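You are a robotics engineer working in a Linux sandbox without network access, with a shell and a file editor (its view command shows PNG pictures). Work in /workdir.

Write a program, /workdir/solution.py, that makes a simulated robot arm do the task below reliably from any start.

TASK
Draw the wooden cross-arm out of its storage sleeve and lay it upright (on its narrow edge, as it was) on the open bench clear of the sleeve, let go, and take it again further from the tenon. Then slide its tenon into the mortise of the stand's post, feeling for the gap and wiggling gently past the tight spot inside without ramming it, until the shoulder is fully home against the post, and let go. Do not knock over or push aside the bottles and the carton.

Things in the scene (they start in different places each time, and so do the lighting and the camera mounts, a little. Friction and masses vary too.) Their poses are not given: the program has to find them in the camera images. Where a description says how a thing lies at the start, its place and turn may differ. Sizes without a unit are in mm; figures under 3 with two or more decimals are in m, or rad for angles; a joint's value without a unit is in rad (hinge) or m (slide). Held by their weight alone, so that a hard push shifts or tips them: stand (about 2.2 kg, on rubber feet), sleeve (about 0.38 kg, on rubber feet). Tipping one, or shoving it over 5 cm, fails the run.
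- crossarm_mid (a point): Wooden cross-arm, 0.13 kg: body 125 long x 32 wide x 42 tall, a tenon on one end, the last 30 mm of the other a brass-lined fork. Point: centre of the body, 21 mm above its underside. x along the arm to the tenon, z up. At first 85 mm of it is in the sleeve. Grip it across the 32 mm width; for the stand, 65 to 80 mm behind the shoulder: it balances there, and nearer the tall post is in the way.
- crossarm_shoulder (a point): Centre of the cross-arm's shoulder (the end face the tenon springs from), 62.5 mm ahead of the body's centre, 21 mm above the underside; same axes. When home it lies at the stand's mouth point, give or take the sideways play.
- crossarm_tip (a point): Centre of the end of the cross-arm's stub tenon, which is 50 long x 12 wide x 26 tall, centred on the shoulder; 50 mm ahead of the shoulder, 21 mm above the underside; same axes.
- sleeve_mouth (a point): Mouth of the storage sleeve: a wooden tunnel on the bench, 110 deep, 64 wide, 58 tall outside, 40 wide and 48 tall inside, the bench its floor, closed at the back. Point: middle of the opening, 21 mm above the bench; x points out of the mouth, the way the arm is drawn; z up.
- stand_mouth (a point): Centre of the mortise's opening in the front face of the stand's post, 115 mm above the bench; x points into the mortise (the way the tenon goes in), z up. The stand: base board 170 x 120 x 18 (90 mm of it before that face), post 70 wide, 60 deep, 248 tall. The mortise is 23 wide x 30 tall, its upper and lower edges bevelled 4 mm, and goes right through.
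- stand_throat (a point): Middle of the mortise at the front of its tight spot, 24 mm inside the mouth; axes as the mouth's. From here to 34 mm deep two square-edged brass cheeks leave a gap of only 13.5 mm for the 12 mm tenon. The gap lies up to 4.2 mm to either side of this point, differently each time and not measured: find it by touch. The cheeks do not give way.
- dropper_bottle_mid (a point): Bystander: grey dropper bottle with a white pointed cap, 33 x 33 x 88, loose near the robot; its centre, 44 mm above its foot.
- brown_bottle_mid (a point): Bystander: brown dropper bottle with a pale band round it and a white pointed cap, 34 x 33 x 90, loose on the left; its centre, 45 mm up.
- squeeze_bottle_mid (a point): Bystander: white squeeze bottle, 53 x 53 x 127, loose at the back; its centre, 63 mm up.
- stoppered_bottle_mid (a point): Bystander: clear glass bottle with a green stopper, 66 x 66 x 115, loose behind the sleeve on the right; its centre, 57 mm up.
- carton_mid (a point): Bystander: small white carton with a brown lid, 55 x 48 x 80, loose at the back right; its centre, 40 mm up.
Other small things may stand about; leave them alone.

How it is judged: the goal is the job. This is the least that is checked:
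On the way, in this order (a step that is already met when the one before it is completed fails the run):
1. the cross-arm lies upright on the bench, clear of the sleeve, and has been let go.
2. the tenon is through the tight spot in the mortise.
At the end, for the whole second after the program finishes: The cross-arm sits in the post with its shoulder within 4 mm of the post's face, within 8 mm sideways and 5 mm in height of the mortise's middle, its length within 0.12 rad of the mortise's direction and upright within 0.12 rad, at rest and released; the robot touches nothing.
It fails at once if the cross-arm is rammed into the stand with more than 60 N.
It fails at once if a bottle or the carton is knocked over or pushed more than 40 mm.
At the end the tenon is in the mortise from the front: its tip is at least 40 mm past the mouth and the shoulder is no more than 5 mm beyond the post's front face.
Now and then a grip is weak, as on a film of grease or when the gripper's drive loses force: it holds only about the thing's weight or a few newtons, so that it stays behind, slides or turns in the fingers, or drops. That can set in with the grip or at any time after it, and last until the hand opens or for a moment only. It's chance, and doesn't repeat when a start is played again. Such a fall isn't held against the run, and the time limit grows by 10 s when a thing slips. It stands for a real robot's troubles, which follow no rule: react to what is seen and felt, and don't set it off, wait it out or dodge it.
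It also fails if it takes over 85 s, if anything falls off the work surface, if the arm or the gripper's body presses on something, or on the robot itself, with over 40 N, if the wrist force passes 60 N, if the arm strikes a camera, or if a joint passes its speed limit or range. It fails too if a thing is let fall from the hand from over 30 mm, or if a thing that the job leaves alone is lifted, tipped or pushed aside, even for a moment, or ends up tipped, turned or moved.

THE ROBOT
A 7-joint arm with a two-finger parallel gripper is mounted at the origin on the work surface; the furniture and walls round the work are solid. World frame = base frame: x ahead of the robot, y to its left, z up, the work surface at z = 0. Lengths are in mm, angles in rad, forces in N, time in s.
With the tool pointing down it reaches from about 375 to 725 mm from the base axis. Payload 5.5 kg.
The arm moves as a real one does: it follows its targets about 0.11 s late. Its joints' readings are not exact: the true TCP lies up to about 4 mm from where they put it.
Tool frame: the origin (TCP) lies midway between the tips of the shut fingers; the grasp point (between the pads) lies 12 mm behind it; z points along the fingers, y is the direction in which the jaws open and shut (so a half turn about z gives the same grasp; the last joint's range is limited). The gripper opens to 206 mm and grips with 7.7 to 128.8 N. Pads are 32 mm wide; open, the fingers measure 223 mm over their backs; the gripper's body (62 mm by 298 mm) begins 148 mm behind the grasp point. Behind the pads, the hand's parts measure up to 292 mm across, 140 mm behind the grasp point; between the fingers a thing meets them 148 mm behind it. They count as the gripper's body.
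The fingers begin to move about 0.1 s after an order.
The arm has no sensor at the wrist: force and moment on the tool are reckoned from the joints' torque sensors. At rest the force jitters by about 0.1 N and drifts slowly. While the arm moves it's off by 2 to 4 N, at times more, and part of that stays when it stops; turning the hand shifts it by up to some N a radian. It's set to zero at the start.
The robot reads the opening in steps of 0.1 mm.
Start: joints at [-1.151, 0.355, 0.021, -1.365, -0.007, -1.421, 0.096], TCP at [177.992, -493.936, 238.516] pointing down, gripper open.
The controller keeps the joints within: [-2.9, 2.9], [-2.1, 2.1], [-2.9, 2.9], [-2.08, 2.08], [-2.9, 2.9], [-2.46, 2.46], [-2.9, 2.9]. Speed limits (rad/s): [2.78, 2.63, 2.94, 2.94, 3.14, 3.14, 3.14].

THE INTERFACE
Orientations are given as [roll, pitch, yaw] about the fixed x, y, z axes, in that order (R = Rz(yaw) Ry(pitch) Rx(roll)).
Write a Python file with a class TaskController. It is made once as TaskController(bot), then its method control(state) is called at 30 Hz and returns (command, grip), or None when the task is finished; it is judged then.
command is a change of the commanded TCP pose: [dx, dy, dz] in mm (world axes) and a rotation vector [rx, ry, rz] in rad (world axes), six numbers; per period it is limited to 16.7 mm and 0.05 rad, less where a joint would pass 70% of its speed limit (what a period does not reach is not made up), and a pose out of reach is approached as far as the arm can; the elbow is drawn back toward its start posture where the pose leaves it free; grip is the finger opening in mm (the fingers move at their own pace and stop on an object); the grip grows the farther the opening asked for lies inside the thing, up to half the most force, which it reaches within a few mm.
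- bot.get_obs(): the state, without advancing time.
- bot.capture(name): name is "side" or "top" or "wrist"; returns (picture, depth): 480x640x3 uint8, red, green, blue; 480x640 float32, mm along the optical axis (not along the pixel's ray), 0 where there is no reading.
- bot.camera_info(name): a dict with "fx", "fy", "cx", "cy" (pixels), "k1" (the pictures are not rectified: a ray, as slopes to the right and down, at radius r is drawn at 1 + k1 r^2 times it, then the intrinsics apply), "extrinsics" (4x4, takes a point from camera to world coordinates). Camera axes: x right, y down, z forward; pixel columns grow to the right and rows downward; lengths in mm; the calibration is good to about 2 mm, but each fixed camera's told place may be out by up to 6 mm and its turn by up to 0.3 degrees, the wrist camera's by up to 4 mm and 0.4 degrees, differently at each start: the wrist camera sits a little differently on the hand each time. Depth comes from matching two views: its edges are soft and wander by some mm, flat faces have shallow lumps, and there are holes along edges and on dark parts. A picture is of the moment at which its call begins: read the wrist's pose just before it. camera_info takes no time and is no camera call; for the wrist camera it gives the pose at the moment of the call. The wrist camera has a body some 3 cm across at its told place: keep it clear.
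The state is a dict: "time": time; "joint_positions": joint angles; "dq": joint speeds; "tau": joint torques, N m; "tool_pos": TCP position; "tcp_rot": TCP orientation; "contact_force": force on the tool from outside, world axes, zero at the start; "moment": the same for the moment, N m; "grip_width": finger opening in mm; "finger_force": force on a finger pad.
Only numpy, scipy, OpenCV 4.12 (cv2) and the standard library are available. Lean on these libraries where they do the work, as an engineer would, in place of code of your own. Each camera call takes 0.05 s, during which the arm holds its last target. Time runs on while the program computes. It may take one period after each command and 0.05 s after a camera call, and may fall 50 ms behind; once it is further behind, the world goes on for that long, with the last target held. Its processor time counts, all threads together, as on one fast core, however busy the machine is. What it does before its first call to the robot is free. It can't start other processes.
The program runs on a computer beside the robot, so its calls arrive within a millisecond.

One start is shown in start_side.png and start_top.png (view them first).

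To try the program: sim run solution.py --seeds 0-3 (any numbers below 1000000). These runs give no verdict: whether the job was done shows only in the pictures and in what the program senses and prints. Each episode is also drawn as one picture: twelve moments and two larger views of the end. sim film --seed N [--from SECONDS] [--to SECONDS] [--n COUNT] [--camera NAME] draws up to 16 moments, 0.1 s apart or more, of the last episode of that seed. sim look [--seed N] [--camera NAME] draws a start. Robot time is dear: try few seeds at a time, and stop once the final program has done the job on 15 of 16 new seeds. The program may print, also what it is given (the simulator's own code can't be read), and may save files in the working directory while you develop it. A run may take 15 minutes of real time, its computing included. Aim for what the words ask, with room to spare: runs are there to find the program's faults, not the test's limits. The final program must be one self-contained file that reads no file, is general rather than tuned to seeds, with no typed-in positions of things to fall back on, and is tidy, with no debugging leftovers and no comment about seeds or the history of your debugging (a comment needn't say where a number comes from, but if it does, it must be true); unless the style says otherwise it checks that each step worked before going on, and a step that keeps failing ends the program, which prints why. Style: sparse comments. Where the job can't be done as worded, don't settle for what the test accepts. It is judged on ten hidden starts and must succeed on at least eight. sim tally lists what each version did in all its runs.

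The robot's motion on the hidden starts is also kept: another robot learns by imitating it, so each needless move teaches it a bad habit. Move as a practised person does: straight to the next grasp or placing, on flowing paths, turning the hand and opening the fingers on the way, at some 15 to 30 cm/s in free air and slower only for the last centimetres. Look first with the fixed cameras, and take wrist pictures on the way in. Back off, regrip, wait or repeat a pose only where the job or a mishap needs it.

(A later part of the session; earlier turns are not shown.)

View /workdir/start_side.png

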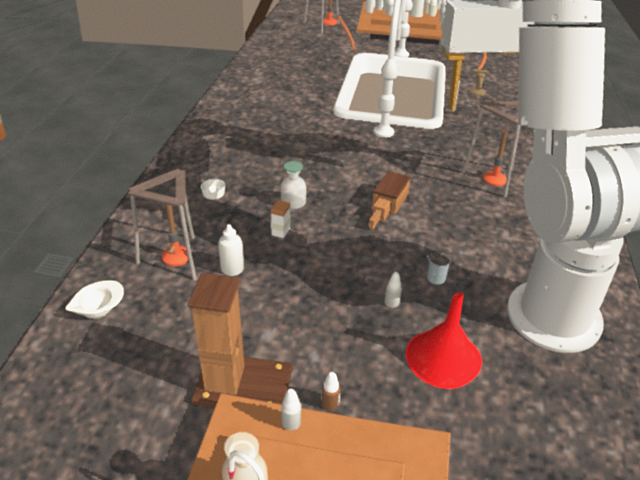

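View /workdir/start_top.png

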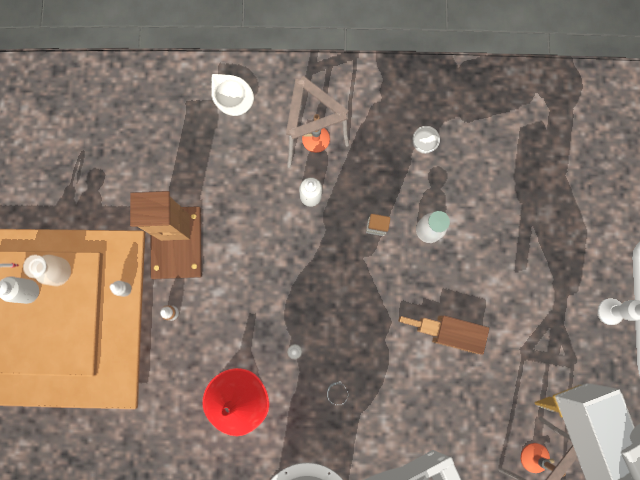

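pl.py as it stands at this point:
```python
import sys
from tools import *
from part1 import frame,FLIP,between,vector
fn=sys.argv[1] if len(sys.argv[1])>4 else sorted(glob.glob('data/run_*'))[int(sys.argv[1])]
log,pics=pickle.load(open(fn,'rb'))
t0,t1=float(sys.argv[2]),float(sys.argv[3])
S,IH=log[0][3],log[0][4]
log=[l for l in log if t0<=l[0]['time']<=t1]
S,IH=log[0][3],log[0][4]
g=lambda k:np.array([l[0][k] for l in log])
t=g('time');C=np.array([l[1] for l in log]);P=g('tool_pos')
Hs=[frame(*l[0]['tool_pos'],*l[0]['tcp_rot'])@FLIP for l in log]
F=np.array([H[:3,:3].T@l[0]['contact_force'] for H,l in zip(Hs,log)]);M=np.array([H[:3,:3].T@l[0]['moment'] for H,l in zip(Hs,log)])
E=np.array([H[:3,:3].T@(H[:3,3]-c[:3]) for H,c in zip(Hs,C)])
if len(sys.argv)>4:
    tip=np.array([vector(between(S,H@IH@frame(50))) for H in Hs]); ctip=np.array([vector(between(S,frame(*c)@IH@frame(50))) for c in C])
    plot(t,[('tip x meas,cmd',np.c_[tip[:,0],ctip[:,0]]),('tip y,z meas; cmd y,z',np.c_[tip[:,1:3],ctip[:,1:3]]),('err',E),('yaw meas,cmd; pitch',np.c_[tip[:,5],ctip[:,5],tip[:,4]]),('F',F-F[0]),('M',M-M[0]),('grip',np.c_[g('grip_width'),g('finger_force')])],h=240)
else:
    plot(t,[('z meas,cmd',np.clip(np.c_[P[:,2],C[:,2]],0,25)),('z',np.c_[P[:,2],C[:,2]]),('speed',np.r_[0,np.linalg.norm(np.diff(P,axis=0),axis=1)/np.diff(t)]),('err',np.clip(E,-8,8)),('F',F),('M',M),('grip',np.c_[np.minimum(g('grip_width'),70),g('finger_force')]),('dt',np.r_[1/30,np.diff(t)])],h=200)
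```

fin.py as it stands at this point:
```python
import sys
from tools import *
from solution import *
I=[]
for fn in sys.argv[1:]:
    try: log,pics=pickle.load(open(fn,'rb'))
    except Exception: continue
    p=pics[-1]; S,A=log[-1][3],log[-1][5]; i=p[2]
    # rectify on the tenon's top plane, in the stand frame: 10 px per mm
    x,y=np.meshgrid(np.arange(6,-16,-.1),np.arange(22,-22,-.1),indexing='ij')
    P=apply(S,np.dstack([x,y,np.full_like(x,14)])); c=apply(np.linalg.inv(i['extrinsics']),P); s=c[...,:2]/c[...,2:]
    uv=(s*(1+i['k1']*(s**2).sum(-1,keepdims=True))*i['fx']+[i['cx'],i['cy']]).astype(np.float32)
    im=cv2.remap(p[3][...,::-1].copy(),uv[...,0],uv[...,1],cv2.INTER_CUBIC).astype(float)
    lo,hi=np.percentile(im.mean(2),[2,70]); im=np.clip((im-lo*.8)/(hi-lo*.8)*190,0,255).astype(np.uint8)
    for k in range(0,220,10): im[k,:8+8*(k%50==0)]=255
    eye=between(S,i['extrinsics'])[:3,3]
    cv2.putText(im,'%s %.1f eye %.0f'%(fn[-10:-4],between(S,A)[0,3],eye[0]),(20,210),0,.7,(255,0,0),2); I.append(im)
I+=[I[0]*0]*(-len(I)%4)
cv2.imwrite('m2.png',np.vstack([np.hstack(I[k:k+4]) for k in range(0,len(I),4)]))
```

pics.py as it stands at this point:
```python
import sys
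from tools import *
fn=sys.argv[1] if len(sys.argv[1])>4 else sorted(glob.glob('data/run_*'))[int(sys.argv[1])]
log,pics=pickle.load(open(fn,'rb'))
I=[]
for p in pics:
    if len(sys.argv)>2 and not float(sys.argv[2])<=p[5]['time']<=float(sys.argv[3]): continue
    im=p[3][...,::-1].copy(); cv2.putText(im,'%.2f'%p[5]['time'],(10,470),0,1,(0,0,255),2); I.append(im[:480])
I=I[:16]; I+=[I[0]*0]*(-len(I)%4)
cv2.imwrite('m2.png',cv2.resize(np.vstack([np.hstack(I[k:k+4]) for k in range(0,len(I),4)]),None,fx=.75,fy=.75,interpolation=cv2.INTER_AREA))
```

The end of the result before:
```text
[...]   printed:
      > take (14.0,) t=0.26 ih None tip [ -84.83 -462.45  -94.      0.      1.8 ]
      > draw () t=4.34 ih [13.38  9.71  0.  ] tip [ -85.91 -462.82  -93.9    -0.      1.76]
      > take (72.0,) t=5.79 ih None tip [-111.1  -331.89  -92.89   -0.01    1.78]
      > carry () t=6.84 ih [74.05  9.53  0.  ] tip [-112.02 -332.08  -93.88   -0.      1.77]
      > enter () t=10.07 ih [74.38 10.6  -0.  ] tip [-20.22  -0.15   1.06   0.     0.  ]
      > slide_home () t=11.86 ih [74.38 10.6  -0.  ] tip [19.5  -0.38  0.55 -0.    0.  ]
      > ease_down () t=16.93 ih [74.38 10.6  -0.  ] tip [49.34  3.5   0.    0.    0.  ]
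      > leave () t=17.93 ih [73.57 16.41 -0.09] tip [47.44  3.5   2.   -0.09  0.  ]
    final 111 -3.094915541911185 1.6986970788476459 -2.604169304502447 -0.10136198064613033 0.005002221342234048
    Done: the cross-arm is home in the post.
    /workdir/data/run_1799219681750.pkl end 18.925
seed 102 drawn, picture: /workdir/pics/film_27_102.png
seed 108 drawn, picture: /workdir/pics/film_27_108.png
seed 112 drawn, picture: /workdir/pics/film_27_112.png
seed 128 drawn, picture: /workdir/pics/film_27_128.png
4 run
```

```bash
cd /workdir; sim film --seed 102 --from 3.5 --to 10.5 --n 16 --camera top; python3 pl.py data/run_1799219678994.pkl 0 19; python3 fin.py $(grep -o '/workdir/data/run[0-9_]*.pkl' out.txt); sim tally | tail -3
```

View /workdir/m.png

View /workdir/m2.png

```text
picture: /workdir/pics/part_0_102.png
version 12, fd.py: 1 runs, on seeds 9; peak wrist force 10 N, highest fall 0 mm, largest shift of a thing to be left alone 15 mm
version 13, dev.py: 4 runs, on seeds 102,108,112,128; peak wrist force 11 N, highest fall 0 mm, largest shift of a thing to be left alone 0 mm
The program as it stands hasn't run.
```

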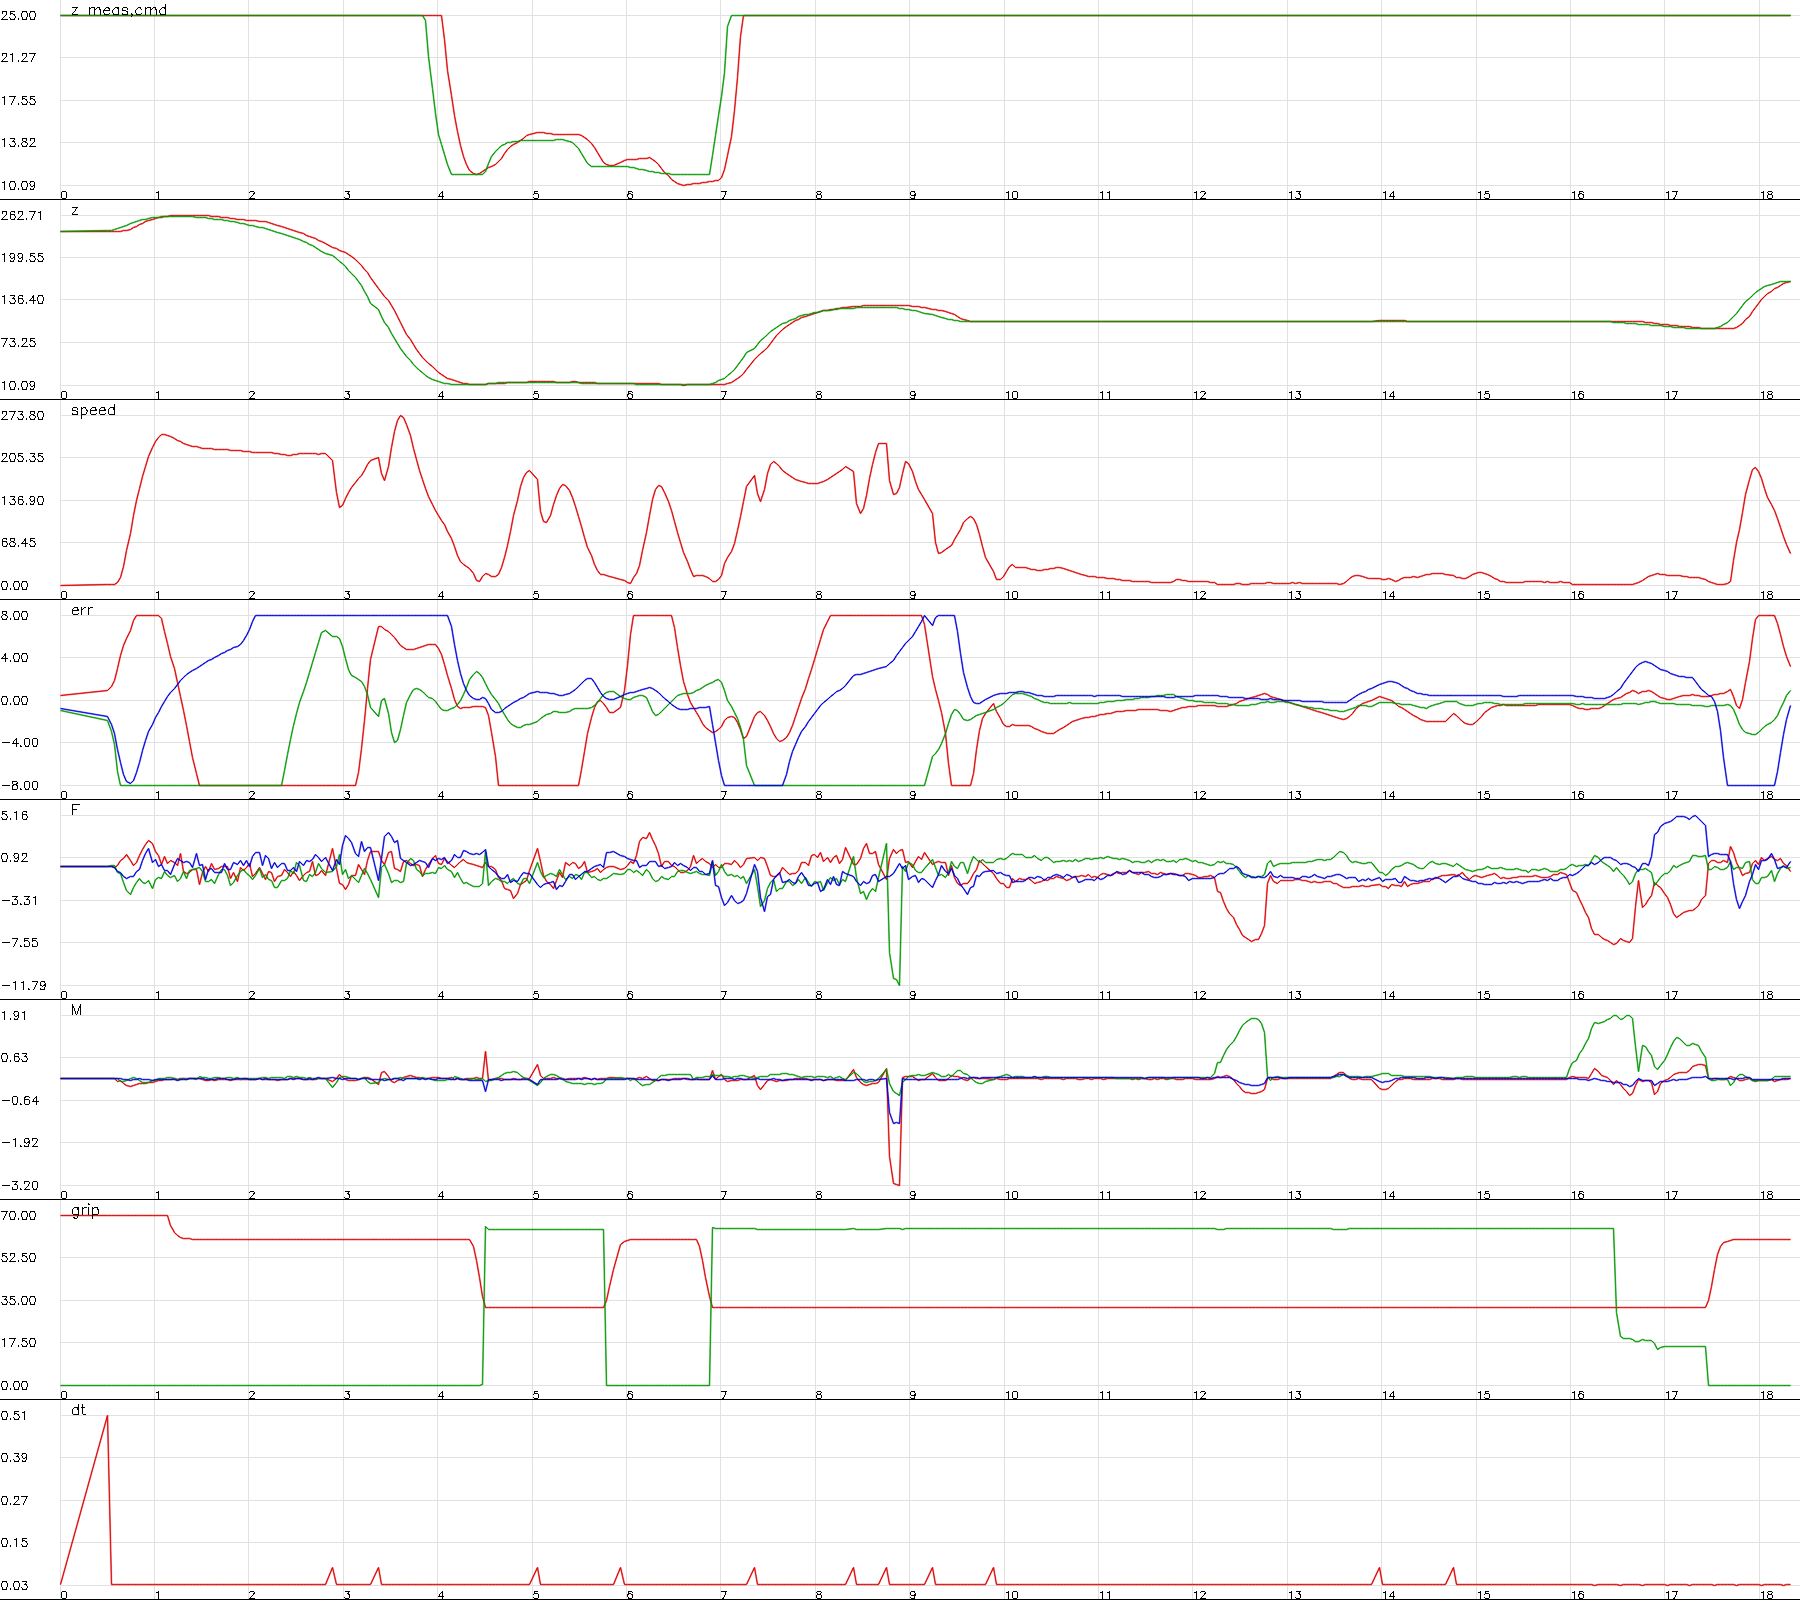

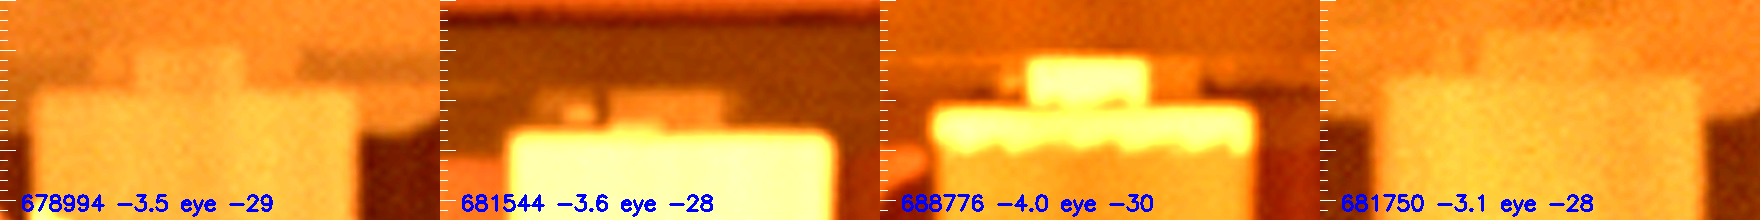

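```bash
cd /workdir; sim tally; sim film --seed 9 --from 4.3 --to 13.5 --n 16 --camera top; python3 pl.py data/run_1799219474883.pkl 0 14; python3 pics.py data/run_1799219474883.pkl 0 14
```

View /workdir/pics/part_0_102.png

View /workdir/m2.png

```text
versions 1-1: 8 runs
version 2, ex1.py: 1 runs, on seeds 0; peak wrist force 3 N, highest fall 0 mm, largest shift of a thing to be left alone 0 mm
version 3, dev.py: 1 runs, on seeds 0; peak wrist force 22 N, highest fall 0 mm, largest shift of a thing to be left alone 0 mm
version 4, dev.py: 2 runs, on seeds 0,3; peak wrist force 8 N, highest fall 0 mm, largest shift of a thing to be left alone 0 mm
version 5, dev.py: 2 runs, on seeds 0-1; peak wrist force 10 N, highest fall 0 mm, largest shift of a thing to be left alone 0 mm
version 6, dev2.py: 1 runs, on seeds 1; peak wrist force 4 N, highest fall 0 mm, largest shift of a thing to be left alone 0 mm
version 7, dev.py: 2 runs, on seeds 1-2; peak wrist force 19 N, highest fall 0 mm, largest shift of a thing to be left alone 0 mm
version 8, dev.py: 2 runs, on seeds 4-5; peak wrist force 11 N, highest fall 0 mm, largest shift of a thing to be left alone 0 mm
version 9, fa.py: 1 runs, on seeds 6; peak wrist force 19 N, highest fall 88 mm, largest shift of a thing to be left alone 0 mm
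version 10, fb.py: 1 runs, on seeds 7; peak wrist force 12 N, highest fall 1 mm, largest shift of a thing to be left alone 0 mm
version 11, fc.py: 1 runs, on seeds 8; peak wrist force 20 N, highest fall 1 mm, largest shift of a thing to be left alone 0 mm
version 12, fd.py: 1 runs, on seeds 9; peak wrist force 10 N, highest fall 0 mm, largest shift of a thing to be left alone 15 mm
version 13, dev.py: 4 runs, on seeds 102,108,112,128; peak wrist force 11 N, highest fall 0 mm, largest shift of a thing to be left alone 0 mm
The program as it stands hasn't run.
picture: /workdir/pics/part_1_9.png
```

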